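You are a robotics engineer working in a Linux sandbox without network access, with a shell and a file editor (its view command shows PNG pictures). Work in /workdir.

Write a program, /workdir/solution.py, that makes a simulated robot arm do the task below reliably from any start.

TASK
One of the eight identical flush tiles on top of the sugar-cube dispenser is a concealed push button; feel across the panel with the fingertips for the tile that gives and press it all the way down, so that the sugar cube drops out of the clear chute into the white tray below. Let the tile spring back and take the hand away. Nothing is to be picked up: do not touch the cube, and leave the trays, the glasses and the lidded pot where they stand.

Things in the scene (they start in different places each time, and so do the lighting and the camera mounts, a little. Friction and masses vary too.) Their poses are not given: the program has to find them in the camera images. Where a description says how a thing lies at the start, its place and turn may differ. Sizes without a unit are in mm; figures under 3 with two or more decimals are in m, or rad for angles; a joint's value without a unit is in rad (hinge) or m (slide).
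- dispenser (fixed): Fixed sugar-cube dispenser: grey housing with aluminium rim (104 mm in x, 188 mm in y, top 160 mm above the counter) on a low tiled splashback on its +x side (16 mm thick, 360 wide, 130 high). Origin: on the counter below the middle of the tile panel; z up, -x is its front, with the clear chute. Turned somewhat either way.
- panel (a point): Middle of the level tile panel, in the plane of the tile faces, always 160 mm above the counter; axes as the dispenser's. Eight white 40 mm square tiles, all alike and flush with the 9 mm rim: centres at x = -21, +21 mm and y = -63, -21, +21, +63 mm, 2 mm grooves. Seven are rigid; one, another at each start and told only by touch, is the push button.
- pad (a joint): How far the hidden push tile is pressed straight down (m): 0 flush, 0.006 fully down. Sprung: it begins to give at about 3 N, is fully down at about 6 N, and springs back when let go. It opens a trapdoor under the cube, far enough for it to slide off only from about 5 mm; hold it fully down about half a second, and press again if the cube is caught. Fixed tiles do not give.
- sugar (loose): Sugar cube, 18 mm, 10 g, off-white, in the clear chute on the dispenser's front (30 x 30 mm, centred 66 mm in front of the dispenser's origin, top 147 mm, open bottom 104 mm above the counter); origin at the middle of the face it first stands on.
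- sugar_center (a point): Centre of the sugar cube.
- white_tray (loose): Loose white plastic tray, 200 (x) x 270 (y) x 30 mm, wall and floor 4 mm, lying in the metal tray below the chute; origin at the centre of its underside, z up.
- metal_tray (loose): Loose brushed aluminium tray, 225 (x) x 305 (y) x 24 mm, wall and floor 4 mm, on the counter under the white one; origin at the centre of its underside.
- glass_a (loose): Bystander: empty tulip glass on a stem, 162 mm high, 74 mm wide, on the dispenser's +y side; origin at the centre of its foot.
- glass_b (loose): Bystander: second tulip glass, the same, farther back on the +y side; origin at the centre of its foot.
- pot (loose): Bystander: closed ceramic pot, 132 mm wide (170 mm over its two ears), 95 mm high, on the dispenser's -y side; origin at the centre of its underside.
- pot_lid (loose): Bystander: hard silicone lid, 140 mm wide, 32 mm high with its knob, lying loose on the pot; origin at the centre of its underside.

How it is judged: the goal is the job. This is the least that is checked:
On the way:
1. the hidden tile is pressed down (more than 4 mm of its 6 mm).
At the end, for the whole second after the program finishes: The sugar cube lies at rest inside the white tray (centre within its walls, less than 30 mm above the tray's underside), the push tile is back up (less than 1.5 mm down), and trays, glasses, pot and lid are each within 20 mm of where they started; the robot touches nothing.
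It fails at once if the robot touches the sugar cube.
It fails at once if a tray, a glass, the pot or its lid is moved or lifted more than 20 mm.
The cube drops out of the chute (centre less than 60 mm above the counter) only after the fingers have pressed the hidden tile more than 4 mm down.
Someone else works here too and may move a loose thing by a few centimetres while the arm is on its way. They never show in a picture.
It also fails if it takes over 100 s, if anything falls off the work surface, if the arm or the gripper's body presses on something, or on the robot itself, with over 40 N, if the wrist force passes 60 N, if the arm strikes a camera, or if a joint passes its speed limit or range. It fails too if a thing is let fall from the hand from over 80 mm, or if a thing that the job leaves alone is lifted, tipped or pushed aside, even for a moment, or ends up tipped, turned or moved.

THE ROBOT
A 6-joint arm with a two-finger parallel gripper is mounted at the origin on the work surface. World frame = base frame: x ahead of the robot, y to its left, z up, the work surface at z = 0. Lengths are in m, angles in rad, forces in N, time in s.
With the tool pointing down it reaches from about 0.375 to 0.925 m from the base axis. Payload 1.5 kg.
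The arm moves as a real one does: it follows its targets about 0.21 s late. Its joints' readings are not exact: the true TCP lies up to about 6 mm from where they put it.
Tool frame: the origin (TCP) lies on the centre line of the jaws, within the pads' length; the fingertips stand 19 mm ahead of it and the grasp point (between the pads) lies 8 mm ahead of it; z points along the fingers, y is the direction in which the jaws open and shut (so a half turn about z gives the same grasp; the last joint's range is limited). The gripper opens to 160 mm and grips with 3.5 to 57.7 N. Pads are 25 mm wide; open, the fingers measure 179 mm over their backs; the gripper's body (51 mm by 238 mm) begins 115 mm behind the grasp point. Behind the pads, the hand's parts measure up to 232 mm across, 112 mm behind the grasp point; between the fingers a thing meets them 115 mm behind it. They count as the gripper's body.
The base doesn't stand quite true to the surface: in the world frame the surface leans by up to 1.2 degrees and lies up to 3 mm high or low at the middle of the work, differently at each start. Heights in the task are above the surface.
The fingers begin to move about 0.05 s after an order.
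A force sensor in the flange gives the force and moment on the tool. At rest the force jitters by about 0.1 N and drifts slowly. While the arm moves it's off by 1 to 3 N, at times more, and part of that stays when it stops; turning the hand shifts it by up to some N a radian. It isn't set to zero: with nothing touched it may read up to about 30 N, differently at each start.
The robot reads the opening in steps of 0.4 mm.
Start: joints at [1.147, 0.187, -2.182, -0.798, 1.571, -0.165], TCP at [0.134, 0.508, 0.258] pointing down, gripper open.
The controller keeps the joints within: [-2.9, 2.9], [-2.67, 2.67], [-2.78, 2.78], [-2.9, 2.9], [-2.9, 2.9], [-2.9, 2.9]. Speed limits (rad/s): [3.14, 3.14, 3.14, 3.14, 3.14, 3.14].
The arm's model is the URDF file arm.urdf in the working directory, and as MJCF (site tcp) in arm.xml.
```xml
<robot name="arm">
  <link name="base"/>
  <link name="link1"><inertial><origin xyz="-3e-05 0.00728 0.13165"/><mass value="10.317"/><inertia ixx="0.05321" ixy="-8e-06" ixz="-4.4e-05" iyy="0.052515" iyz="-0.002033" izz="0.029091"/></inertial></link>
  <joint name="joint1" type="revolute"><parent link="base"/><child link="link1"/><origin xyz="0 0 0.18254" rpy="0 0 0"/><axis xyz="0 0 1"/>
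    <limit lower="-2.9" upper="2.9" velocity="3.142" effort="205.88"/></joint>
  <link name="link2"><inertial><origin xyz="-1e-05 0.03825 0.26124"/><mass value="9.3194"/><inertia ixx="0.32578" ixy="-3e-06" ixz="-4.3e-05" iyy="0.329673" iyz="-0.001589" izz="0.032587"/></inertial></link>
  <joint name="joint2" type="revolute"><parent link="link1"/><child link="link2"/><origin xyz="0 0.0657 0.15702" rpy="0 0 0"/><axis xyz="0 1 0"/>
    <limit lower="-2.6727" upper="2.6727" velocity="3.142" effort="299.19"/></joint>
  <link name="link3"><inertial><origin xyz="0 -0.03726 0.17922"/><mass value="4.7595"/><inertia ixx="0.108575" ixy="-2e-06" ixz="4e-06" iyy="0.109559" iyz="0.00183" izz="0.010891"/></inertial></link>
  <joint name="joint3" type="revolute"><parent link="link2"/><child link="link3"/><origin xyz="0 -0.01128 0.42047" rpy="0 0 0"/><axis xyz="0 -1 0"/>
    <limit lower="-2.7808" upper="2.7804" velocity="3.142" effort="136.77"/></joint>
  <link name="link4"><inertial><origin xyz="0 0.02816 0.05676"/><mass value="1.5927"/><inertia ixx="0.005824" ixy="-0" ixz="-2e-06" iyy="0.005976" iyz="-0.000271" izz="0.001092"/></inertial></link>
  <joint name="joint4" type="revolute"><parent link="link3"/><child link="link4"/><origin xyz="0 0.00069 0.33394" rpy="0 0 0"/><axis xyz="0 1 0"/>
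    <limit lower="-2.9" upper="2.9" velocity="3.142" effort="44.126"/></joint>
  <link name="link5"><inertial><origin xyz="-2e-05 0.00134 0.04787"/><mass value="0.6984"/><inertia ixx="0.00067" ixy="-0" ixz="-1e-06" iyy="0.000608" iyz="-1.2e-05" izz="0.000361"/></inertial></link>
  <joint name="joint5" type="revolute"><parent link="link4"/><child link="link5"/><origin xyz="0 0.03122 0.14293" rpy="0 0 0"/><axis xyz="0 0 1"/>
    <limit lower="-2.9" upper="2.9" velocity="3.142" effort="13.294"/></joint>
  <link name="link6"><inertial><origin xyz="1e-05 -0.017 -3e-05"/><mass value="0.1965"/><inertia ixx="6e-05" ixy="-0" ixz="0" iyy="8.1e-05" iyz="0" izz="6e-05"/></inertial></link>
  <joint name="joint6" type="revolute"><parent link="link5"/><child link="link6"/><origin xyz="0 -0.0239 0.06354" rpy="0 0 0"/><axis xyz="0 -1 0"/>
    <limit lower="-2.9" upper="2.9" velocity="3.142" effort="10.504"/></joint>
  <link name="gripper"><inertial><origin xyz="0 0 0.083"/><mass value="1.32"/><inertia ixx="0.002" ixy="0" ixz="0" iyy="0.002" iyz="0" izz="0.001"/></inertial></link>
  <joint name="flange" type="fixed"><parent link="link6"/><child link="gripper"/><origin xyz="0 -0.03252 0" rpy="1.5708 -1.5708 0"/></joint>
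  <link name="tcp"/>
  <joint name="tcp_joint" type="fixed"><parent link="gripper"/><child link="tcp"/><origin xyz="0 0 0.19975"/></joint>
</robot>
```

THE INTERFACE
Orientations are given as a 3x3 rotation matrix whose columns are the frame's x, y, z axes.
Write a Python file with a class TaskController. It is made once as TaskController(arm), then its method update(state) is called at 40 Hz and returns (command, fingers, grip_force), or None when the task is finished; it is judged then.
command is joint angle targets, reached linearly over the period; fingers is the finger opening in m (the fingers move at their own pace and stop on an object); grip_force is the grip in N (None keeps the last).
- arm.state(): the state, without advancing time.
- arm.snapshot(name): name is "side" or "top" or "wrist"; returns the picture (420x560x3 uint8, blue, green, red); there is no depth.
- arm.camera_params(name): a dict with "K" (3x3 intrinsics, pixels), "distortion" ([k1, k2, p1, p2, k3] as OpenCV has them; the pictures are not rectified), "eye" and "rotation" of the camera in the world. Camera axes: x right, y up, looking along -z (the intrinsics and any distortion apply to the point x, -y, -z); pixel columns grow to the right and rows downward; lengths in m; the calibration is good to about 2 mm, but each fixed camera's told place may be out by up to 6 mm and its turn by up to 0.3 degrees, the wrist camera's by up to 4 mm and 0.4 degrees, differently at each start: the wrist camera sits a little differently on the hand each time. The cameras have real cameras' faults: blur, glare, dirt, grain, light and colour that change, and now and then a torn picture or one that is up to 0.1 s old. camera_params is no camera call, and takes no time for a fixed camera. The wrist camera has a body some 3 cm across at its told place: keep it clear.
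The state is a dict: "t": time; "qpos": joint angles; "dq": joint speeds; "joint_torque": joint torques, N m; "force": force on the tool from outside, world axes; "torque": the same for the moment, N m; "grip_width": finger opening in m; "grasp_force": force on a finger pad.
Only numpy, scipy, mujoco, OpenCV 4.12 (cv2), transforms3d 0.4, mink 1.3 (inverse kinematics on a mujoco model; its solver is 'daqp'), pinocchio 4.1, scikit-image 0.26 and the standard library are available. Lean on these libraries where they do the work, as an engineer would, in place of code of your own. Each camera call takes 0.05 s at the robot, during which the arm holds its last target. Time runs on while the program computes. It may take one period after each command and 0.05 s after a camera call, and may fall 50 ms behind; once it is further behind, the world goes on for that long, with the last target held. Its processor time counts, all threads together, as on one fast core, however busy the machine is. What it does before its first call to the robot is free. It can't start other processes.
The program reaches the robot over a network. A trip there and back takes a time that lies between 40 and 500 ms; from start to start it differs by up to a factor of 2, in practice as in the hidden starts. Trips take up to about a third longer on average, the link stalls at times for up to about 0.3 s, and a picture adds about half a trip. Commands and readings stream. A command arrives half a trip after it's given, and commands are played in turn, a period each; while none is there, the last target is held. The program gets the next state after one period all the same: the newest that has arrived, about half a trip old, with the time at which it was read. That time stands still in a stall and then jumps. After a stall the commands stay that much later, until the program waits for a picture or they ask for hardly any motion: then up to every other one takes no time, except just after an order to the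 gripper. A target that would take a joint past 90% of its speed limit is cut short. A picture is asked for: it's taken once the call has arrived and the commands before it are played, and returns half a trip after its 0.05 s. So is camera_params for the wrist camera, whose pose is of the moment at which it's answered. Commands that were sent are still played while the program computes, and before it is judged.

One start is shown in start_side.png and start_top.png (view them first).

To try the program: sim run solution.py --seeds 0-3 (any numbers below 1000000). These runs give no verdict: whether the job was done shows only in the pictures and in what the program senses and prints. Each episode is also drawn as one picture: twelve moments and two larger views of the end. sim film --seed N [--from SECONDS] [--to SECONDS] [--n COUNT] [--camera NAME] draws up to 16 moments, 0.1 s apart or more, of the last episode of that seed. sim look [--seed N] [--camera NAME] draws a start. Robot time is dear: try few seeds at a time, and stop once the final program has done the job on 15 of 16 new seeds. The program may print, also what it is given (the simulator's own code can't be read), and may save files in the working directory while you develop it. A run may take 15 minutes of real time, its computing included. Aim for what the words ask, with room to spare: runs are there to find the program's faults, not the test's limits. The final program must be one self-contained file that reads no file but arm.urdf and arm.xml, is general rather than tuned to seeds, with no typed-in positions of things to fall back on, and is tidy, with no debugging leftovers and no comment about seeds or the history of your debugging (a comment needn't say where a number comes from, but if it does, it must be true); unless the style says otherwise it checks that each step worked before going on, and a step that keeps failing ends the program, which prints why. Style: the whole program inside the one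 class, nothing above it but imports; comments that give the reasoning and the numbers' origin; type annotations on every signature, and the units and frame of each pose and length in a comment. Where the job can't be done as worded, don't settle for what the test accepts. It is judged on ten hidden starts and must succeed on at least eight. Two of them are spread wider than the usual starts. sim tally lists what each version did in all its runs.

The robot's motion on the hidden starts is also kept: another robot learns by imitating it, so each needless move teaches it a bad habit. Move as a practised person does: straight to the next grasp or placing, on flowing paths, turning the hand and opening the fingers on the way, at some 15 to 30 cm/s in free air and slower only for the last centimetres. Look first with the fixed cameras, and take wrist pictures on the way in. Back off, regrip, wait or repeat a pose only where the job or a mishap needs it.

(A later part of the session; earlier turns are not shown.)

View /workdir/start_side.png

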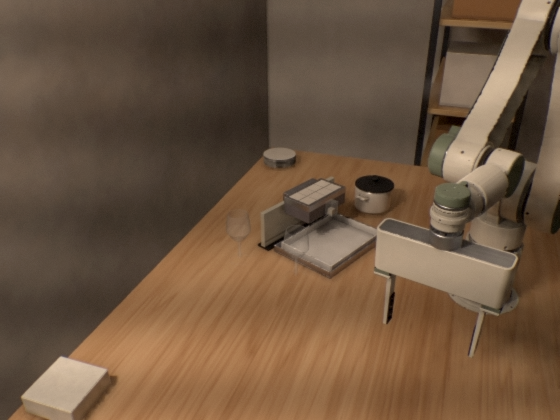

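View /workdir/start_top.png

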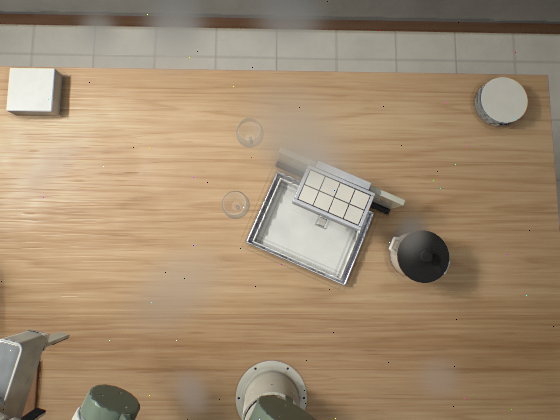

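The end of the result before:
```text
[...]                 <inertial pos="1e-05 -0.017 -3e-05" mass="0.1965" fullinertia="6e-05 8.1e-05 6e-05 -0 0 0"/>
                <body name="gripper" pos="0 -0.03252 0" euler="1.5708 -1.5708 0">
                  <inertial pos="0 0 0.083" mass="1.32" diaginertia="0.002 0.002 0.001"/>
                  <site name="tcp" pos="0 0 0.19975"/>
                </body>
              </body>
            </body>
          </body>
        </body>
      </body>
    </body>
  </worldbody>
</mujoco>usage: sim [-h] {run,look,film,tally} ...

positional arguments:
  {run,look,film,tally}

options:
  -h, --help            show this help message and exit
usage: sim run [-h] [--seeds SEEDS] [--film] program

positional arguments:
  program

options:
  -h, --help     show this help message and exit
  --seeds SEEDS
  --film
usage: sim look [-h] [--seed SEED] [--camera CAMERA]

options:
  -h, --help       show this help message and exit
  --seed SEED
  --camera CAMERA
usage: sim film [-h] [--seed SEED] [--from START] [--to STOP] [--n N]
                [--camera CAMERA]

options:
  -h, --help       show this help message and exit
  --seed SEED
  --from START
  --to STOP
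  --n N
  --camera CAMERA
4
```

```bash
cd /workdir; for s in 1 2 3 4 5 6; do sim look --seed $s --camera top; done; sim look --seed 1 --camera wrist; sim look --seed 1 --camera side; sim look --seed 1; ls pics; sim tally; python3 -c "import cv2,mujoco,mink;print(cv2.__version__)"
```

```text
picture: /workdir/pics/look_1.png
picture: /workdir/pics/look_2.png
picture: /workdir/pics/look_3.png
picture: /workdir/pics/look_4.png
picture: /workdir/pics/look_5.png
picture: /workdir/pics/look_6.png
picture: /workdir/pics/look_7.png
picture: /workdir/pics/look_8.png
picture: /workdir/pics/look_9.png
look_1.png
look_2.png
look_3.png
look_4.png
look_5.png
look_6.png
look_7.png
look_8.png
look_9.png
no runs yet
4.12.0
```

```bash
cd /workdir; python3 -c "
import cv2,numpy as np
I=[cv2.imread(f'pics/look_{i}.png') for i in range(1,10)]
print([i.shape for i in I])
I=[cv2.resize(i,(560,420)) for i in I]
cv2.imwrite('/tmp/m.png',np.vstack([np.hstack(I[i:i+3]) for i in (0,3,6)]))"
```

View /tmp/m.png

```text
[(420, 560, 3), (420, 560, 3), (420, 560, 3), (420, 560, 3), (420, 560, 3), (420, 560, 3), (420, 560, 3), (420, 560, 3), (420, 560, 3)]
```

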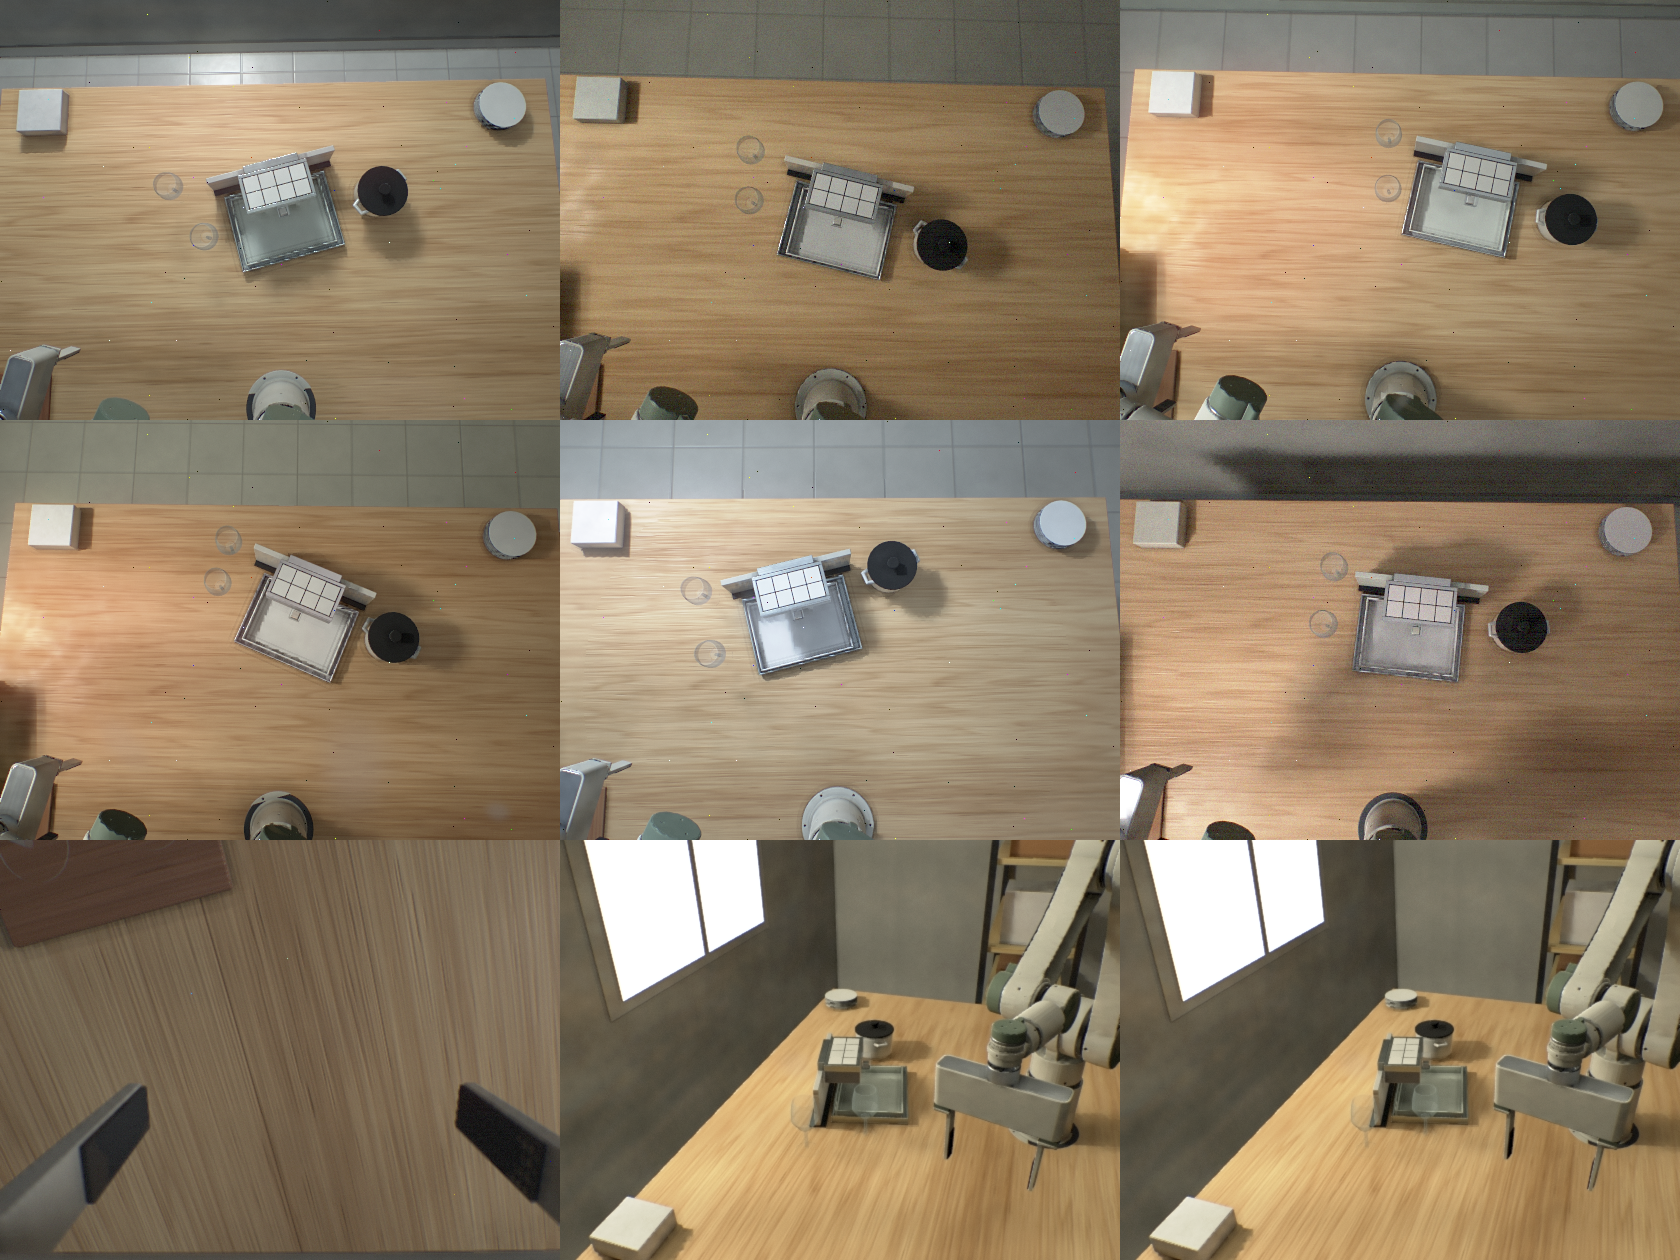

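```bash
mkdir -p /workdir/dev; cd /workdir; cat > dev/peek.py <<'E'
import numpy as np, cv2, pickle
class TaskController:
    def __init__(s, arm):
        s.arm=arm; s.n=0; d={}
        s.q=arm.state()['qpos']; print(arm.state())
        for n in ('top','side','wrist'):
            d[n]=(arm.snapshot(n),arm.camera_params(n)); print(n,arm.state()['t'],d[n][1])
        d['st']=arm.state()
        pickle.dump(d,open('dev/peek.pkl','wb'))
    def update(s,st):
        s.n+=1
        print(round(st['t'],3),st['qpos'].round(5) if hasattr(st['qpos'],'round') else st['qpos'],np.round(st['force'],2),st['grip_width'])
        if s.n>20: return None
        return s.q,0.0,None
E
sim run dev/peek.py --seeds 1
```

```text
seed 1: ran (4.12 s)
  peaks (forces smoothed over 0.04 s; joint_speed as a share of its limit): {'wrist_N': 0.53, 'joint_speed': 0.0}
  printed:
    {'t': 0.0, 'qpos': array([ 1.14695448,  0.19236884, -2.18950411, -0.79185245,  1.57096185,
           -0.1651984 ]), 'dq': array([-0.00091328, -0.00031151, -0.00046023, -0.00113738,  0.00217805,
            0.00191206]), 'joint_torque': array([-5.44801148e-01, -3.15633978e+01,  1.95224408e+01, -5.10232017e+00,
           -5.15241039e-03,  3.20431563e-02]), 'force': array([ 1.25308807, -8.2315643 , -3.70239893]), 'torque': array([-0.09375159,  0.02755579, -0.08580886]), 'grasp_force': 0.0, 'grip_width': 0.159991}
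    top 0.3917 {'K': array([[428.39125,   0.     , 276.79625],
           [  0.     , 428.39125, 189.97875],
           [  0.     ,   0.     ,   1.     ]]), 'distortion': array([0., 0., 0., 0., 0.]), 'eye': array([0.43434086, 0.00837365, 1.26915099]), 'rotation': array([[-2.00180068e-02,  9.90691600e-01, -1.34645582e-01],
           [-9.99796950e-01, -2.01467982e-02,  4.06091273e-04],
           [-2.31036616e-03,  1.34626371e-01,  9.90893739e-01]])}
    side 0.9417 {'K': array([[532.7       ,   0.        , 286.03333333],
           [  0.        , 532.7       , 223.96666667],
           [  0.        ,   0.        ,   1.        ]]), 'distortion': array([-0.0193,  0.    ,  0.    ,  0.    ,  0.    ]), 'eye': array([0.13709799, 1.34556411, 0.92836577]), 'rotation': array([[-0.9475449 ,  0.15714881, -0.2783216 ],
           [-0.31960966, -0.47371994,  0.82063334],
           [-0.00288494,  0.86654121,  0.4990972 ]])}
    wrist 1.9083 {'K': array([[404.8625 ,   0.     , 278.45   ],
           [  0.     , 404.8275 , 211.50375],
           [  0.     ,   0.     ,   1.     ]]), 'distortion': array([ 0.009  , -0.05679,  0.00047, -0.00112,  0.03785]), 'eye': array([0.1388535 , 0.58335891, 0.43015289]), 'rotation': array([[ 0.96655283,  0.2466665 ,  0.07022301],
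           [-0.25642927,  0.93421057,  0.24798113],
           [-0.00443444, -0.2576941 ,  0.96621638]])}
    1.908 [ 1.14696  0.19243 -2.18964 -0.79173  1.57097 -0.1652 ] [ 1.29 -8.19 -3.7 ] 0.159991
    1.942 [ 1.14696  0.19243 -2.18964 -0.79172  1.57098 -0.1652 ] [ 1.29 -8.22 -3.77] 0.159991
    1.967 [ 1.14696  0.19243 -2.18965 -0.79173  1.57097 -0.1652 ] [ 1.   -8.08 -3.8 ] 0.159991
    1.992 [ 1.14696  0.19243 -2.18964 -0.79173  1.57097 -0.1652 ] [ 1.09 -8.03 -3.9 ] 0.159991
    2.017 [ 1.14696  0.19243 -2.18964 -0.79173  1.57097 -0.1652 ] [ 1.14 -8.   -3.65] 0.159991
    2.017 [ 1.14696  0.19243 -2.18964 -0.79173  1.57097 -0.1652 ] [ 1.14 -8.   -3.65] 0.159991
    2.042 [ 1.14696  0.19243 -2.18964 -0.79173  1.57097 -0.1652 ] [ 1.11 -7.97 -3.8 ] 0.159991
    2.067 [ 1.14696  0.19243 -2.18964 -0.79173  1.57098 -0.1652 ] [ 0.81 -8.02 -3.82] 0.159991
    2.092 [ 1.14696  0.19243 -2.18964 -0.79173  1.57097 -0.1652 ] [ 1.08 -8.12 -3.89] 0.159991
    2.158 [ 1.14696  0.19243 -2.18964 -0.79173  1.57097 -0.1652 ] [ 1.06 -8.38 -3.9 ] 0.159991
    2.183 [ 1.14696  0.19243 -2.18964 -0.79173  1.57097 -0.1652 ] [ 1.03 -7.94 -4.04] 0.159991
    2.208 [ 1.14696  0.19243 -2.18964 -0.79173  1.57097 -0.1652 ] [ 1.19 -8.24 -3.76] 0.159991
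    2.233 [ 1.14696  0.19243 -2.18964 -0.79173  1.57097 -0.1652 ] [ 1.16 -8.29 -3.81] 0.159991
    2.258 [ 1.14696  0.19243 -2.18964 -0.79173  1.57097 -0.1652 ] [ 0.96 -8.07 -3.55] 0.159991
    2.275 [ 1.14696  0.19243 -2.18964 -0.79173  1.57097 -0.1652 ] [ 1.2  -8.12 -3.78] 0.159991
    2.283 [ 1.14696  0.19243 -2.18964 -0.79173  1.57097 -0.1652 ] [ 1.32 -8.07 -3.86] 0.159991
    2.308 [ 1.14696  0.19243 -2.18964 -0.79172  1.57097 -0.1652 ] [ 1.18 -7.96 -3.74] 0.159991
    2.333 [ 1.14696  0.19243 -2.18964 -0.79173  1.57097 -0.1652 ] [ 1.04 -8.2  -3.73] 0.159991
    2.358 [ 1.14696  0.19243 -2.18965 -0.79173  1.57098 -0.1652 ] [ 1.17 -8.27 -3.59] 0.159197
    2.383 [ 1.14696  0.19244 -2.18969 -0.79181  1.57097 -0.1652 ] [ 1.32 -8.14 -3.74] 0.156815
    2.408 [ 1.14697  0.19252 -2.18983 -0.79186  1.57097 -0.1652 ] [ 1.19 -8.09 -3.49] 0.153242
seed 1 drawn, picture: /workdir/pics/film_1_1.png
1 run
```

```bash
cd /workdir; cat > dev/base.py <<'E'
import numpy as np, cv2, pickle, mujoco, mink
from scipy.optimize import least_squares
from scipy.spatial.transform import Rotation as Rot
from scipy.ndimage import map_coordinates
def project(cam,P):
    R=np.diag([1,-1,-1.])@cam['rotation'].T
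    p=(P.reshape(-1,3)-cam['eye'])@R.T
    x,y=p[:,0]/p[:,2],p[:,1]/p[:,2];k1,k2,p1,p2,k3=cam['distortion'];r=x*x+y*y;g=1+r*(k1+r*(k2+r*k3))
    u=x*g+2*p1*x*y+p2*(r+2*x*x);v=y*g+p1*(r+2*y*y)+2*p2*x*y;K=cam['K']
    return np.stack([K[0,0]*u+K[0,2],K[1,1]*v+K[1,2]],-1).reshape(P.shape[:-1]+(2,))
def coarse(img,cam):
    s=.002;xs=np.arange(.25,1.05,s);ys=np.arange(-.5,.5,s)
    X,Y=np.meshgrid(xs,ys);uv=project(cam,np.stack([X,Y,X*0+.16],-1)).astype(np.float32)
    g=cv2.remap(cv2.cvtColor(img,cv2.COLOR_BGR2GRAY),uv,None,cv2.INTER_LINEAR)
    r=cv2.morphologyEx(np.log(g.astype(np.float32)+10),cv2.MORPH_BLACKHAT,np.ones((5,5)))
    r=cv2.GaussianBlur(np.minimum(r,.25),(0,0),.8)
    a=np.arange(-48,49)*s;U,V=np.meshgrid(a,a);out=[]
    for yaw in np.radians(np.arange(-60,61,3)):
        x=U*np.cos(yaw)+V*np.sin(yaw);y=-U*np.sin(yaw)+V*np.cos(yaw)
        m=(abs(x)<.045)&(abs(y)<.087)
        d=np.minimum(abs((x+.021)%.042-.021),abs((y+.021)%.042-.021))
        t=np.exp(-.5*(d/.0025)**2);t=(t-t[m].mean())*m
        c=cv2.matchTemplate(r,t.astype(np.float32),cv2.TM_CCORR_NORMED)
        _,v,_,l=cv2.minMaxLoc(c);out.append((v,xs[l[0]+48],ys[l[1]+48],yaw))
    return max(out),sorted(out)[-8]
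E
cat > dev/t1.py <<'E'
import sys,time;sys.path.insert(0,'dev')
from base import *
d=pickle.load(open('dev/peek.pkl','rb'));cam=d['top'][1]
for f in [f'pics/look_{i}.png' for i in range(1,7)]+['start_top.png']:
    t=time.process_time();print(np.round(coarse(cv2.imread(f),cam),3).tolist(),time.process_time()-t)
m=mujoco.MjModel.from_xml_path('arm.xml');c=mink.Configuration(m);c.update(d['st']['qpos'])
T=c.get_transform_frame_to_world('tcp','site').as_matrix();print(T.round(4))
w=d['wrist'][1];print(T[:3,:3].T@(w['eye']-T[:3,3]),T[:3,:3].T@w['rotation'])
E
python3 dev/t1.py
```

```text
[[0.618, 0.598, 0.008, 0.262], [0.253, 0.596, 0.008, 0.105]] 0.2899824700000001
[[0.546, 0.572, -0.01, -0.262], [0.186, 0.57, -0.008, -0.419]] 0.28884832000000005
[[0.536, 0.624, -0.206, -0.262], [0.187, 0.754, 0.142, 0.0]] 0.30380174999999987
[[0.598, 0.638, -0.068, -0.419], [0.255, 0.91, -0.244, 0.0]] 0.30267277000000004
[[0.594, 0.646, 0.128, 0.209], [0.229, 0.732, -0.396, 0.0]] 0.30321394999999995
[[0.519, 0.602, -0.052, -0.157], [0.166, 0.646, -0.096, 0.052]] 0.3018173199999996
[[0.552, 0.564, -0.14, -0.419], [0.267, 0.618, -0.122, 1.047]] 0.30232493000000016
[[ 0.2557  0.9667 -0.0082  0.1317]
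 [ 0.9666 -0.2558 -0.0177  0.502 ]
 [-0.0193 -0.0034 -0.9998  0.2499]
 [ 0.      0.      0.      1.    ]]
[ 0.076971   -0.01454014 -0.18167301] [[-6.39174223e-04  9.71009912e-01  2.39038369e-01]
 [ 9.99999242e-01  3.69175447e-04  1.17429148e-03]
 [ 1.05200157e-03  2.39038938e-01 -9.71009413e-01]]
```

```bash
cd /workdir; (cat dev/base.py; cat <<'E'
class TaskController:
    def __init__(s, arm):
        s.arm=arm; s.m=mujoco.MjModel.from_xml_path('arm.xml'); s.c=mink.Configuration(s.m); s.c2=mink.Configuration(s.m)
        s.task=mink.FrameTask('tcp','site',1.,1.); s.log=[]; s.pics=[]; s.g=s.run()
    def fk(s,q):
        s.c2.update(q); return s.c2.get_transform_frame_to_world('tcp','site').as_matrix()
    def ik(s,p,R):
        s.p,s.R=p,R
        s.task.set_target(mink.SE3.from_rotation_and_translation(mink.SO3.from_matrix(R),p))
        for _ in range(3): s.c.integrate_inplace(mink.solve_ik(s.c,[s.task],1.,'daqp',1e-9),1.)
        return s.c.q.copy()
    def move(s,p,R,T):
        p0,R0=s.p,s.R; w=Rot.from_matrix(R@R0.T).as_rotvec();n=int(T*40)
        for i in range(1,n+1):
            u=i/n;u=u**3*(10-15*u+6*u*u)
            yield s.ik(p0+(p-p0)*u,Rot.from_rotvec(w*u).as_matrix()@R0)
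    def hold(s,T):
        for i in range(int(T*40)): yield s.c.q.copy()
    def pic(s,n):
        im=s.arm.snapshot(n);st=s.arm.state();s.pics.append((n,im,s.arm.camera_params(n),st,s.arm.state()));return im,s.pics[-1][2]
    def run(s):
        s.pic('wrist')
        (v,x,y,yaw),_=coarse(*s.pic('top'));print(v,x,y,yaw)
        s.c.update(s.st['qpos']);T=s.fk(s.st['qpos']);s.p,s.R=T[:3,3],T[:3,:3]
        D=Rot.from_euler('z',yaw).as_matrix();R=D@np.array([[0,1,0],[1,0,0],[0,0,-1.]])
        P=lambda a,b,h:np.array([x,y,.179])+D@[a,b,h]
        yield from s.move(P(-.021,.063,.07),R,3)
        yield from s.hold(1);s.pic('wrist')
        yield from s.move(P(-.021,.021,.025),R,1)
        yield from s.hold(1);s.pic('wrist');s.pic('side')
        for a,b in [(-.021,.021),(-.021,-.021)]:
            yield from s.move(P(a,b,.02),R,.6)
            yield from s.hold(1)
            f0=s.st['force'][2];h=.02
            while s.st['force'][2]-f0<8 and h>-.02:
                h-=(.002 if h<.012 else .005)/40; yield s.ik(P(a,b,h),R)
            print(h)
            yield from s.hold(1.5);s.pic('wrist')
            yield from s.move(P(a,b,.02),R,.6)
        yield from s.hold(1)
    def update(s,st):
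        s.st=st;q=next(s.g,None)
        if q is None:
            pickle.dump((s.log,s.pics),open('dev/exp.pkl','wb'));return None
        s.log.append((st,q));return q,0.,20.
E
) > dev/exp.py; sim run dev/exp.py --seeds 1
cat > dev/t2.py <<'E'
import sys;sys.path.insert(0,'dev')
from base import *
log,pics=pickle.load(open('dev/exp.pkl','rb'))
m=mujoco.MjModel.from_xml_path('arm.xml');c=mink.Configuration(m)
def fk(q): c.update(q);return c.get_transform_frame_to_world('tcp','site').as_matrix()
for n,im,w,s0,s1 in pics:
    if n=='wrist':
        T=fk(s1['qpos']);print(T[:3,:3].T@(w['eye']-T[:3,3]),Rot.from_matrix(T[:3,:3].T@w['rotation']).as_rotvec())
for i,(s,q) in enumerate(log):
    if i%5==0: print(i,round(s['t'],2),(fk(q)[:3,3]*1e3).round(1),(fk(s['qpos'])[:3,3]*1e3).round(2),s['force'].round(1),round(s['grip_width'],4))
I=[p[1] for p in pics if p[0]!='top'];cv2.imwrite('/tmp/m.png',np.vstack([np.hstack(I[:3]),np.hstack(I[3:6])]))
E
python3 dev/t2.py; python3 -c "import matplotlib"
```

View /tmp/m.png

```text
seed 1: ran (34.68 s, 0.11 s of it while the program computed)
  peaks (forces smoothed over 0.04 s; joint_speed as a share of its limit): {'wrist_N': 29.48, 'joint_speed': 0.37}
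  printed:
    0.6141742467880249 0.5980000000000003 0.008000000000000451 0.2617993877991494
    0.0026500000000000386
    0.002350000000000038
seed 1 drawn, picture: /workdir/pics/film_2_1.png
1 run
[ 0.07697035 -0.01454247 -0.18167207] [2.09317731 2.09423678 0.25510494]
[ 0.07697151 -0.01454187 -0.18167191] [2.09317655 2.09423758 0.25510153]
[ 0.07697013 -0.01454205 -0.18167208] [2.09317132 2.09424131 0.25510425]
[ 0.07697086 -0.01454118 -0.18167152] [2.09317135 2.09424303 0.25510484]
[ 0.07697206 -0.01454142 -0.18167185] [2.09317712 2.09423726 0.25510207]
0 0.0 [131.8 502.1 250.1] [131.79 502.11 250.07] [ 1.3 -8.2 -3.7] 0.16
5 1.59 [132.3 501.6 250.1] [131.74 502.01 249.95] [ 1.  -8.1 -3.6] 0.16
10 1.73 [134.7 499.2 250.1] [131.74 502.02 249.95] [ 1.1 -8.2 -3.8] 0.16
15 1.85 [140.  493.7 250. ] [131.74 502.02 249.95] [ 1.2 -8.  -3.7] 0.16
20 1.97 [149.2 484.3 250. ] [131.67 501.87 249.73] [ 1.1 -7.7 -3.4] 0.1505
25 2.07 [162.5 470.7 250. ] [131.3  501.02 248.73] [ 0.9 -8.  -4.2] 0.1314
30 2.23 [180.1 452.8 249.9] [132.82 499.14 248.25] [ 1.4 -7.8 -4.2] 0.0977
35 2.33 [201.9 430.6 249.9] [135.85 496.49 248.78] [ 0.7 -7.7 -3.9] 0.0774
40 2.48 [227.3 404.6 249.8] [144.26 488.88 249.64] [ 0.8 -7.2 -4.4] 0.0468
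45 2.61 [256.  375.3 249.8] [155.29 477.97 249.87] [ 0.6 -7.1 -3.4] 0.0214
50 2.69 [287.1 343.5 249.7] [163.95 469.17 249.89] [ 0.9 -7.7 -3.7] 0.006
55 2.79 [319.8 310.1 249.6] [176.03 457.15 250.04] [ 0.6 -7.1 -3.3] 0.0008
60 2.98 [353.3 275.9 249.5] [206.27 426.82 250.16] [-0.1 -7.3 -4.3] 0.0004
65 3.11 [386.6 241.9 249.4] [233.76 399.31 250.29] [ 1.5 -8.  -4.4] 0.0004
70 3.23 [418.8 209.  249.4] [262.69 370.26 250.35] [ 1.8 -7.1 -5.1] 0.0004
75 3.36 [449.  178.2 249.3] [293.85 338.86 250.36] [ 0.2 -7.2 -4.3] 0.0004
80 3.48 [476.5 150.1 249.2] [326.39 305.91 250.34] [ 2.2 -7.  -4.8] 0.0004
85 3.6 [500.5 125.6 249.2] [356.5  274.17 250.07] [ 1.6 -7.5 -5.5] 0.0004
90 3.71 [520.6 105.1 249.1] [384.92 245.1  250.05] [ 2.1 -7.1 -4.3] 0.0004
95 3.85 [536.5  88.8 249.1] [420.99 208.28 250.09] [ 2.6 -6.8 -4.8] 0.0004
100 3.98 [548.2  77.  249. ] [451.97 176.41 250.13] [ 2.  -6.9 -4.3] 0.0004
105 4.11 [555.7  69.2 249. ] [476.58 150.42 249.75] [ 2.9 -6.9 -4.2] 0.0004
110 4.23 [559.8  65.1 249. ] [499.42 126.68 249.58] [ 2.8 -7.6 -4.4] 0.0004
115 4.34 [561.3  63.6 249. ] [516.5  108.75 249.33] [ 2.7 -7.2 -3.9] 0.0004
120 4.47 [561.4  63.4 249. ] [532.54  91.83 249.05] [ 2.6 -6.8 -4.2] 0.0004
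125 4.61 [561.4  63.4 249. ] [545.8   77.89 248.79] [ 2.8 -7.1 -3.7] 0.0004
130 4.72 [561.4  63.4 249. ] [553.24  70.84 248.82] [ 2.8 -6.9 -3.9] 0.0004
135 4.85 [561.4  63.4 249. ] [557.87  66.62 248.86] [ 2.9 -6.7 -3.8] 0.0004
140 4.97 [561.4  63.4 249. ] [559.93  64.79 248.9 ] [ 2.3 -7.  -3.9] 0.0004
145 5.09 [561.4  63.4 249. ] [560.69  64.17 248.98] [ 2.1 -6.6 -3.8] 0.0004
150 5.22 [561.4  63.4 249. ] [561.07  63.85 249.03] [ 2.3 -6.4 -3.8] 0.0004
155 5.36 [561.4  63.4 249. ] [561.25  63.65 249.02] [ 2.2 -6.2 -3.8] 0.0004
160 5.47 [561.4  63.4 249. ] [561.32  63.54 249.01] [ 2.1 -6.3 -3.9] 0.0004
165 6.59 [561.7  62.3 247.8] [561.41  63.42 249.  ] [ 2.2 -6.4 -3.8] 0.0004
170 6.72 [562.8  58.1 243.1] [561.41  63.42 249.  ] [ 2.2 -6.5 -3.9] 0.0004
175 6.83 [564.9  50.5 234.7] [561.41  63.42 249.  ] [ 2.1 -6.5 -3.8] 0.0004
180 6.94 [567.4  41.2 224.4] [561.41  63.42 249.  ] [ 2.3 -6.3 -3.9] 0.0004
185 7.1 [569.7  32.4 214.6] [561.57  62.86 248.38] [ 1.9 -6.4 -3.9] 0.0004
190 7.22 [571.4  26.1 207.6] [563.35  60.11 246.31] [ 2.4 -6.6 -3.5] 0.0004
195 7.28 [572.2  23.2 204.4] [563.75  57.85 243.54] [ 2.5 -6.7 -3.6] 0.0004
200 7.45 [572.3  22.8 204. ] [565.73  48.15 232.  ] [ 2.6 -6.3 -3.3] 0.0004
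205 7.59 [572.3  22.8 204. ] [568.11  38.27 220.79] [ 2.4 -6.8 -4.2] 0.0004
210 7.71 [572.3  22.8 204. ] [569.71  31.57 213.19] [ 2.8 -6.6 -3.9] 0.0004
215 7.84 [572.3  22.8 204. ] [571.2   26.58 207.92] [ 2.2 -6.2 -3.8] 0.0004
220 7.97 [572.3  22.8 204. ] [571.94  24.22 205.51] [ 2.9 -6.9 -3.8] 0.0004
225 8.08 [572.3  22.8 204. ] [572.31  23.47 204.85] [ 2.6 -6.7 -3.5] 0.0004
230 8.21 [572.3  22.8 204. ] [572.42  23.2  204.59] [ 2.4 -6.4 -3.8] 0.0004
235 8.34 [572.3  22.8 204. ] [572.38  23.06 204.34] [ 2.9 -6.7 -3.6] 0.0004
240 8.47 [572.3  22.8 204. ] [572.34  22.96 204.18] [ 2.5 -6.7 -3.6] 0.0004
245 10.13 [572.3  22.8 203.5] [572.28  22.85 204.  ] [ 2.1 -6.5 -3.5] 0.0004
250 10.26 [572.3  22.8 201.9] [572.28  22.85 204.  ] [ 2.4 -6.3 -3.7] 0.0004
255 10.38 [572.3  22.8 200. ] [572.28  22.85 204.  ] [ 2.5 -6.5 -3.5] 0.0004
260 10.5 [572.3  22.8 199.1] [572.28  22.85 204.  ] [ 2.2 -6.6 -3.5] 0.0004
265 10.61 [572.3  22.8 199. ] [572.37  22.84 203.93] [ 2.5 -6.4 -3.6] 0.0004
270 10.71 [572.3  22.8 199. ] [572.35  22.85 203.49] [ 2.5 -6.6 -3.6] 0.0004
275 10.87 [572.3  22.8 199. ] [572.29  22.85 201.72] [ 2.3 -6.5 -3.7] 0.0004
280 10.97 [572.3  22.8 199. ] [572.18  22.86 200.34] [ 2.6 -6.5 -3.6] 0.0004
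285 11.12 [572.3  22.8 199. ] [572.19  22.86 199.24] [ 2.8 -6.5 -3.9] 0.0004
290 11.26 [572.3  22.8 199. ] [572.32  22.84 199.16] [ 2.8 -6.6 -3.7] 0.0004
295 11.38 [572.3  22.8 199. ] [572.33  22.84 199.13] [ 3.  -6.6 -3.7] 0.0004
300 11.49 [572.3  22.8 199. ] [572.31  22.85 199.08] [ 2.7 -6.7 -3.9] 0.0004
305 11.62 [572.3  22.8 198.7] [572.3   22.85 199.04] [ 2.7 -6.8 -4. ] 0.0004
310 11.74 [572.3  22.8 198.1] [572.29  22.85 199.02] [ 2.9 -6.7 -3.7] 0.0004
315 11.88 [572.3  22.8 197.5] [572.29  22.85 199.01] [ 2.7 -6.7 -4. ] 0.0004
320 12.01 [572.3  22.8 196.9] [572.28  22.85 199.01] [ 2.7 -6.9 -3.7] 0.0004
325 12.11 [572.3  22.8 196.3] [572.32  22.85 198.96] [ 2.5 -7.  -3.8] 0.0004
330 12.26 [572.3  22.8 195.6] [572.3   22.85 198.44] [ 2.6 -6.5 -3.6] 0.0004
335 12.38 [572.3  22.8 195. ] [572.27  22.85 197.88] [ 2.5 -6.9 -3.8] 0.0004
340 12.5 [572.3  22.8 194.4] [572.27  22.85 197.27] [ 2.5 -6.6 -3.5] 0.0004
345 12.63 [572.3  22.8 193.7] [572.28  22.85 196.63] [ 2.4 -6.6 -3.1] 0.0004
350 12.75 [572.3  22.8 193.1] [572.29  22.85 196.06] [ 2.1 -6.8 -3.4] 0.0004
355 12.86 [572.3  22.8 192.5] [572.29  22.85 195.52] [ 2.2 -6.6 -3.4] 0.0004
360 12.94 [572.3  22.8 191.9] [572.29  22.85 195.11] [ 2.6 -6.6 -3.5] 0.0004
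365 13.07 [572.3  22.8 191.2] [572.29  22.85 194.45] [ 2.4 -6.4 -3.3] 0.0004
370 13.24 [572.3  22.8 190.9] [572.3   22.85 193.62] [ 2.5 -6.9 -3.4] 0.0004
375 13.38 [572.3  22.8 190.6] [572.29  22.85 192.95] [ 2.6 -6.5 -3.4] 0.0004
380 13.51 [572.3  22.8 190.4] [572.29  22.85 192.28] [ 2.4 -6.5 -3.1] 0.0004
385 13.62 [572.3  22.8 190.1] [572.3   22.85 191.7 ] [ 2.9 -6.6 -3.5] 0.0004
390 13.75 [572.3  22.8 189.9] [572.26  22.85 191.14] [ 2.6 -6.6 -3.5] 0.0004
395 13.84 [572.3  22.8 189.6] [572.28  22.85 190.9 ] [ 2.6 -6.7 -4.1] 0.0004
400 13.99 [572.3  22.8 189.3] [572.3   22.84 190.59] [ 2.9 -6.6 -3.7] 0.0004
405 14.08 [572.3  22.8 189.1] [572.3   22.85 190.39] [ 2.6 -6.4 -3.6] 0.0004
410 14.24 [572.3  22.8 188.8] [572.29  22.85 190.06] [ 2.6 -6.3 -3.7] 0.0004
415 14.38 [572.3  22.8 188.6] [572.29  22.85 189.79] [ 2.4 -6.5 -3.6] 0.0004
420 14.48 [572.3  22.8 188.3] [572.29  22.85 189.56] [ 2.3 -6.4 -4. ] 0.0004
425 14.62 [572.3  22.8 188.1] [572.28  22.85 189.3 ] [ 2.5 -6.5 -3.9] 0.0004
430 14.72 [572.3  22.8 187.8] [572.29  22.84 189.15] [ 2.4 -6.5 -3.8] 0.0004
435 14.85 [572.3  22.8 187.6] [572.29  22.85 188.91] [ 2.3 -6.5 -3.6] 0.0004
440 15.0 [572.3  22.8 187.3] [572.28  22.85 188.61] [ 2.6 -6.7 -3.8] 0.0004
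445 15.13 [572.3  22.8 187.1] [572.29  22.85 188.34] [ 2.5 -6.7 -3.5] 0.0004
450 15.24 [572.3  22.8 186.9] [572.28  22.85 188.13] [ 2.6 -6.5 -3.8] 0.0004
455 15.38 [572.3  22.8 186.6] [572.29  22.85 187.85] [ 2.7 -6.9 -3.7] 0.0004
460 15.44 [572.3  22.8 186.4] [572.28  22.85 187.73] [ 2.7 -6.8 -3.4] 0.0004
465 15.62 [572.3  22.8 186.1] [572.29  22.85 187.38] [ 2.5 -6.8 -3.8] 0.0004
470 15.76 [572.3  22.8 185.9] [572.29  22.85 187.09] [ 2.4 -6.6 -3.9] 0.0004
475 15.85 [572.3  22.8 185.6] [572.29  22.85 186.91] [ 2.5 -6.6 -3.6] 0.0004
480 15.99 [572.3  22.8 185.4] [572.29  22.85 186.63] [ 2.4 -7.  -3.9] 0.0004
485 16.1 [572.3  22.8 185.1] [572.29  22.85 186.41] [ 2.4 -6.8 -3.6] 0.0004
490 16.26 [572.3  22.8 184.9] [572.29  22.85 186.1 ] [ 2.2 -6.9 -3.6] 0.0004
495 16.34 [572.3  22.8 184.6] [572.29  22.85 185.93] [ 2.3 -6.9 -3.8] 0.0004
500 16.51 [572.3  22.8 184.4] [572.29  22.85 185.59] [ 2.2 -7.  -3.7] 0.0004
505 16.63 [572.3  22.8 184.1] [572.29  22.85 185.35] [ 2.4 -6.8 -3.9] 0.0004
510 16.75 [572.3  22.8 183.8] [572.29  22.85 185.11] [ 2.  -6.7 -3.3] 0.0004
515 16.82 [572.3  22.8 183.6] [572.29  22.85 184.98] [ 1.9 -6.8 -3.4] 0.0004
520 17.01 [572.3  22.8 183.4] [572.29  22.85 184.6 ] [ 2.1 -6.9 -3.6] 0.0004
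525 17.13 [572.3  22.8 183.1] [572.29  22.85 184.35] [ 2.  -6.8 -3.4] 0.0004
530 17.26 [572.3  22.8 182.8] [572.29  22.85 184.09] [ 2.1 -6.9 -3.7] 0.0004
535 17.35 [572.3  22.8 182.6] [572.29  22.85 183.91] [ 2.3 -6.7 -4. ] 0.0004
540 17.51 [572.3  22.8 182.3] [572.29  22.85 183.6 ] [ 2.3 -6.7 -4. ] 0.0004
545 17.6 [572.3  22.8 182.1] [572.29  22.85 183.41] [ 2.5 -6.8 -3.5] 0.0004
550 17.76 [572.3  22.8 181.9] [572.31  22.85 183.32] [-0.8 -6.2  1. ] 0.0004
555 17.88 [572.3  22.8 181.6] [572.32  22.85 183.3 ] [-3.7 -6.3  4.4] 0.0004
560 17.97 [572.3  22.8 181.6] [572.32  22.85 183.29] [-5.1 -5.7  6.9] 0.0004
565 18.13 [572.3  22.8 181.6] [572.32  22.85 183.27] [-8.3 -5.5 10.8] 0.0004
570 18.26 [572.3  22.8 181.6] [572.33  22.85 183.26] [-10.2  -5.4  13.6] 0.0004
575 18.32 [572.3  22.8 181.6] [572.33  22.85 183.25] [-11.6  -5.3  15.1] 0.0004
580 18.5 [572.3  22.8 181.6] [572.33  22.85 183.25] [-13.4  -5.3  17.9] 0.0004
585 18.63 [572.3  22.8 181.6] [572.33  22.85 183.25] [-13.5  -4.9  18.1] 0.0004
590 18.76 [572.3  22.8 181.6] [572.33  22.85 183.24] [-13.7  -5.5  18.2] 0.0004
595 18.88 [572.3  22.8 181.6] [572.33  22.85 183.25] [-14.   -5.3  18.1] 0.0004
600 18.98 [572.3  22.8 181.6] [572.33  22.85 183.24] [-13.8  -5.3  18.3] 0.0004
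605 19.12 [572.3  22.8 181.6] [572.33  22.85 183.24] [-13.9  -5.1  18.1] 0.0004
610 19.25 [572.3  22.8 181.6] [572.33  22.85 183.24] [-13.7  -5.4  18.6] 0.0004
615 19.38 [572.3  22.8 181.7] [572.33  22.85 183.24] [-13.9  -5.4  18.3] 0.0004
620 20.45 [572.3  22.8 183.4] [572.33  22.85 183.24] [-13.6  -5.1  18.1] 0.0004
625 20.56 [572.3  22.8 189. ] [572.33  22.85 183.24] [-14.   -5.5  17.9] 0.0004
630 20.7 [572.3  22.8 195.4] [572.33  22.85 183.24] [-13.7  -5.1  18.3] 0.0004
635 20.82 [572.3  22.8 198.7] [572.33  22.85 183.25] [-13.7  -5.1  18.3] 0.0004
640 20.94 [572.3  22.6 199. ] [572.29  22.85 183.3 ] [-4.3 -6.1  6.8] 0.0004
645 21.05 [573.9  16.7 199. ] [571.01  22.94 183.84] [ 2.1 -6.9 -4.7] 0.0004
650 21.2 [577.7   2.6 199. ] [572.09  22.88 191.38] [ 2.7 -6.3 -4.6] 0.0004
655 21.32 [581.5 -11.5 199. ] [572.69  22.78 196.45] [ 2.1 -7.  -3.7] 0.0004
660 21.45 [583.1 -17.5 199. ] [572.37  22.71 198.17] [ 2.3 -6.4 -4.1] 0.0004
665 21.56 [583.2 -17.7 199. ] [572.74  20.32 198.41] [ 2.4 -6.  -4.3] 0.0004
670 21.68 [583.2 -17.7 199. ] [575.5   12.02 199.56] [ 2.9 -6.4 -3.3] 0.0004
675 21.8 [583.2 -17.7 199. ] [578.03   1.82 199.24] [ 2.5 -6.1 -3.6] 0.0004
680 21.95 [583.2 -17.7 199. ] [581.42 -11.14 198.99] [ 2.7 -7.2 -4.4] 0.0004
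685 22.07 [583.2 -17.7 199. ] [582.5  -15.7  198.87] [ 2.9 -6.7 -4. ] 0.0004
690 22.15 [583.2 -17.7 199. ] [582.72 -16.57 198.87] [ 2.4 -6.5 -3.9] 0.0004
695 22.32 [583.2 -17.7 199. ] [583.02 -17.15 199.01] [ 2.4 -6.2 -4.4] 0.0004
700 22.38 [583.2 -17.7 199. ] [583.06 -17.24 199.02] [ 2.4 -6.8 -3.9] 0.0004
705 22.57 [583.2 -17.7 198.6] [583.12 -17.48 199.01] [ 2.4 -6.3 -4. ] 0.0004
710 22.69 [583.2 -17.7 198. ] [583.13 -17.59 199.  ] [ 2.6 -6.5 -3.7] 0.0004
715 22.82 [583.2 -17.7 197.4] [583.14 -17.66 199.  ] [ 2.5 -6.5 -3.8] 0.0004
720 22.93 [583.2 -17.7 196.8] [583.15 -17.69 199.  ] [ 2.6 -6.3 -3.9] 0.0004
725 23.07 [583.2 -17.7 196.1] [583.13 -17.69 198.87] [ 2.5 -5.9 -3.6] 0.0004
730 23.16 [583.2 -17.7 195.5] [583.03 -17.68 198.51] [ 2.7 -6.6 -3.6] 0.0004
735 23.32 [583.2 -17.7 194.9] [583.5  -17.77 198.12] [ 2.2 -6.5 -3.9] 0.0004
740 23.44 [583.2 -17.7 194.3] [583.59 -17.79 197.63] [ 2.5 -6.6 -4. ] 0.0004
745 23.56 [583.2 -17.7 193.6] [583.28 -17.73 196.82] [ 2.4 -6.4 -3.9] 0.0004
750 23.69 [583.2 -17.7 193. ] [583.25 -17.73 196.19] [ 2.7 -6.4 -3.9] 0.0004
755 23.78 [583.2 -17.7 192.4] [583.22 -17.72 195.73] [ 2.8 -6.4 -3.7] 0.0004
760 23.95 [583.2 -17.7 191.8] [583.18 -17.71 194.87] [ 2.8 -6.2 -3.8] 0.0004
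765 24.04 [583.2 -17.7 191.1] [583.18 -17.71 194.41] [ 2.6 -6.5 -3.8] 0.0004
770 24.18 [583.2 -17.7 190.8] [583.17 -17.71 193.7 ] [ 2.4 -6.6 -3.6] 0.0004
775 24.32 [583.2 -17.7 190.5] [583.17 -17.71 192.99] [ 2.6 -6.4 -3.4] 0.0004
780 24.43 [583.2 -17.7 190.3] [583.17 -17.71 192.44] [ 2.4 -6.6 -3.8] 0.0004
785 24.53 [583.2 -17.7 190. ] [583.17 -17.71 191.95] [ 2.4 -6.5 -3.8] 0.0004
790 24.68 [583.2 -17.7 189.8] [583.13 -17.73 191.26] [ 2.6 -6.6 -4. ] 0.0004
795 24.81 [583.2 -17.7 189.6] [583.15 -17.73 190.88] [ 2.9 -6.5 -3.6] 0.0004
800 24.93 [583.2 -17.7 189.3] [583.17 -17.73 190.62] [ 2.5 -6.5 -3.7] 0.0004
805 25.07 [583.2 -17.7 189.1] [583.17 -17.73 190.32] [ 2.8 -6.7 -3.5] 0.0004
810 25.17 [583.2 -17.7 188.8] [583.16 -17.73 190.13] [ 2.6 -6.7 -3.5] 0.0004
815 25.32 [583.2 -17.7 188.5] [583.16 -17.73 189.8 ] [ 3.1 -6.7 -3.6] 0.0004
820 25.44 [583.2 -17.7 188.3] [583.16 -17.73 189.56] [ 2.6 -6.6 -3.4] 0.0004
825 25.57 [583.2 -17.7 188.1] [583.16 -17.73 189.3 ] [ 2.6 -6.6 -3.6] 0.0004
830 25.7 [583.2 -17.7 187.8] [583.15 -17.73 189.04] [ 2.9 -6.7 -3.7] 0.0004
835 25.79 [583.2 -17.7 187.6] [583.15 -17.73 188.86] [ 2.7 -6.6 -3.8] 0.0004
840 25.94 [583.2 -17.7 187.3] [583.16 -17.73 188.56] [ 2.8 -6.5 -3.3] 0.0004
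845 26.07 [583.2 -17.7 187.1] [583.15 -17.73 188.31] [ 2.7 -6.6 -3.7] 0.0004
850 26.17 [583.2 -17.7 186.8] [583.16 -17.73 188.11] [ 2.6 -6.6 -3.7] 0.0004
855 26.27 [583.2 -17.7 186.6] [583.16 -17.73 187.91] [ 2.8 -6.7 -3.7] 0.0004
860 26.39 [583.2 -17.7 186.3] [583.15 -17.73 187.66] [ 2.7 -6.7 -3.8] 0.0004
865 26.57 [583.2 -17.7 186. ] [583.15 -17.73 187.31] [ 2.8 -6.6 -3.9] 0.0004
870 26.68 [583.2 -17.7 185.8] [583.15 -17.73 187.08] [ 2.7 -6.6 -3.4] 0.0004
875 26.8 [583.2 -17.7 185.6] [583.16 -17.73 186.85] [ 2.4 -7.1 -3.5] 0.0004
880 26.93 [583.2 -17.7 185.3] [583.15 -17.73 186.58] [ 2.6 -6.9 -3.6] 0.0004
885 27.07 [583.2 -17.7 185. ] [583.16 -17.73 186.3 ] [ 2.8 -6.5 -3.8] 0.0004
890 27.2 [583.2 -17.7 184.8] [583.14 -17.73 186.06] [ 2.7 -6.9 -3.7] 0.0004
895 27.27 [583.2 -17.7 184.6] [583.16 -17.73 185.98] [ 2.9 -6.8 -3.9] 0.0004
900 27.43 [583.2 -17.7 184.3] [583.16 -17.73 185.73] [ 2.7 -6.8 -3.8] 0.0004
905 27.54 [583.2 -17.7 184. ] [583.15 -17.73 185.49] [ 3.  -6.8 -3.8] 0.0004
910 27.7 [583.2 -17.7 183.8] [583.16 -17.73 185.18] [ 2.6 -6.9 -3.9] 0.0004
915 27.81 [583.2 -17.7 183.5] [583.15 -17.73 184.96] [ 2.5 -6.6 -3.6] 0.0004
920 27.95 [583.2 -17.7 183.3] [583.15 -17.73 184.68] [ 2.4 -6.7 -4. ] 0.0004
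925 28.05 [583.2 -17.7 183.1] [583.16 -17.73 184.48] [ 2.9 -6.6 -3.7] 0.0004
930 28.18 [583.2 -17.7 182.8] [583.16 -17.73 184.23] [ 2.8 -7.  -3.7] 0.0004
935 28.32 [583.2 -17.7 182.6] [583.16 -17.73 183.94] [ 3.  -6.9 -3.7] 0.0004
940 28.45 [583.2 -17.7 182.3] [583.15 -17.73 183.68] [ 2.7 -6.8 -3.6] 0.0004
945 28.57 [583.2 -17.7 182. ] [583.15 -17.73 183.43] [ 2.9 -7.  -3.7] 0.0004
950 28.67 [583.2 -17.7 181.8] [583.17 -17.73 183.28] [ 1.4 -6.7 -2.2] 0.0004
955 28.82 [583.2 -17.7 181.5] [583.18 -17.73 183.26] [-1.4 -6.2  2. ] 0.0004
960 28.93 [583.2 -17.7 181.3] [583.19 -17.73 183.24] [-3.7 -5.8  5. ] 0.0004
965 29.07 [583.2 -17.7 181.3] [583.19 -17.73 183.22] [-6.3 -5.4  8.5] 0.0004
970 29.18 [583.2 -17.7 181.3] [583.2  -17.73 183.21] [-8.2 -5.  10.8] 0.0004
975 29.32 [583.2 -17.7 181.3] [583.2  -17.73 183.19] [-10.1  -4.6  13.8] 0.0004
980 29.44 [583.2 -17.7 181.3] [583.2  -17.73 183.18] [-12.5  -4.2  16.6] 0.0004
985 29.56 [583.2 -17.7 181.3] [583.2  -17.73 183.18] [-13.7  -3.9  18.9] 0.0004
990 29.69 [583.2 -17.7 181.3] [583.21 -17.73 183.17] [-14.6  -3.8  19.5] 0.0004
995 29.82 [583.2 -17.7 181.3] [583.2  -17.73 183.17] [-14.8  -3.9  19.6] 0.0004
1000 29.91 [583.2 -17.7 181.3] [583.2  -17.73 183.17] [-14.6  -3.9  20. ] 0.0004
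1005 30.05 [583.2 -17.7 181.3] [583.21 -17.73 183.17] [-15.  -4.  20.] 0.0004
1010 30.18 [583.2 -17.7 181.3] [583.2  -17.73 183.17] [-14.8  -3.7  19.8] 0.0004
1015 30.32 [583.2 -17.7 181.3] [583.2  -17.73 183.17] [-15.   -3.9  20.1] 0.0004
1020 30.43 [583.2 -17.7 181.4] [583.2  -17.73 183.17] [-14.7  -4.1  19.9] 0.0004
1025 31.53 [583.2 -17.7 183.2] [583.2  -17.73 183.17] [-14.9  -3.8  20. ] 0.0004
1030 31.66 [583.2 -17.7 188.8] [583.2  -17.73 183.17] [-14.9  -4.   19.8] 0.0004
1035 31.78 [583.2 -17.7 195.3] [583.2  -17.73 183.17] [-14.8  -3.5  20. ] 0.0004
1040 31.92 [583.2 -17.7 198.7] [583.2  -17.73 183.17] [-14.8  -3.7  19.9] 0.0004
1045 32.04 [583.2 -17.7 199. ] [583.19 -17.73 183.2 ] [-10.4  -4.7  14.9] 0.0004
1050 32.17 [583.2 -17.7 199. ] [582.1  -17.68 183.53] [ 2.3 -6.8 -4.4] 0.0004
1055 32.27 [583.2 -17.7 199. ] [582.24 -17.63 188.12] [ 2.3 -7.2 -4.2] 0.0004
1060 32.41 [583.2 -17.7 199. ] [583.51 -17.78 195.29] [ 2.5 -6.2 -3.9] 0.0004
1065 32.53 [583.2 -17.7 199. ] [583.35 -17.72 197.94] [ 2.2 -6.7 -4.1] 0.0004
1070 32.65 [583.2 -17.7 199. ] [582.98 -17.68 198.3 ] [ 2.4 -6.8 -4.3] 0.0004
1075 32.78 [583.2 -17.7 199. ] [582.97 -17.69 198.52] [ 2.1 -6.8 -4.2] 0.0004
1080 32.9 [583.2 -17.7 199. ] [583.04 -17.72 198.71] [ 2.4 -6.6 -4.3] 0.0004
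Traceback (most recent call last):
  File "<string>", line 1, in <module>
    import matplotlib
ModuleNotFoundError: No module named 'matplotlib'
```

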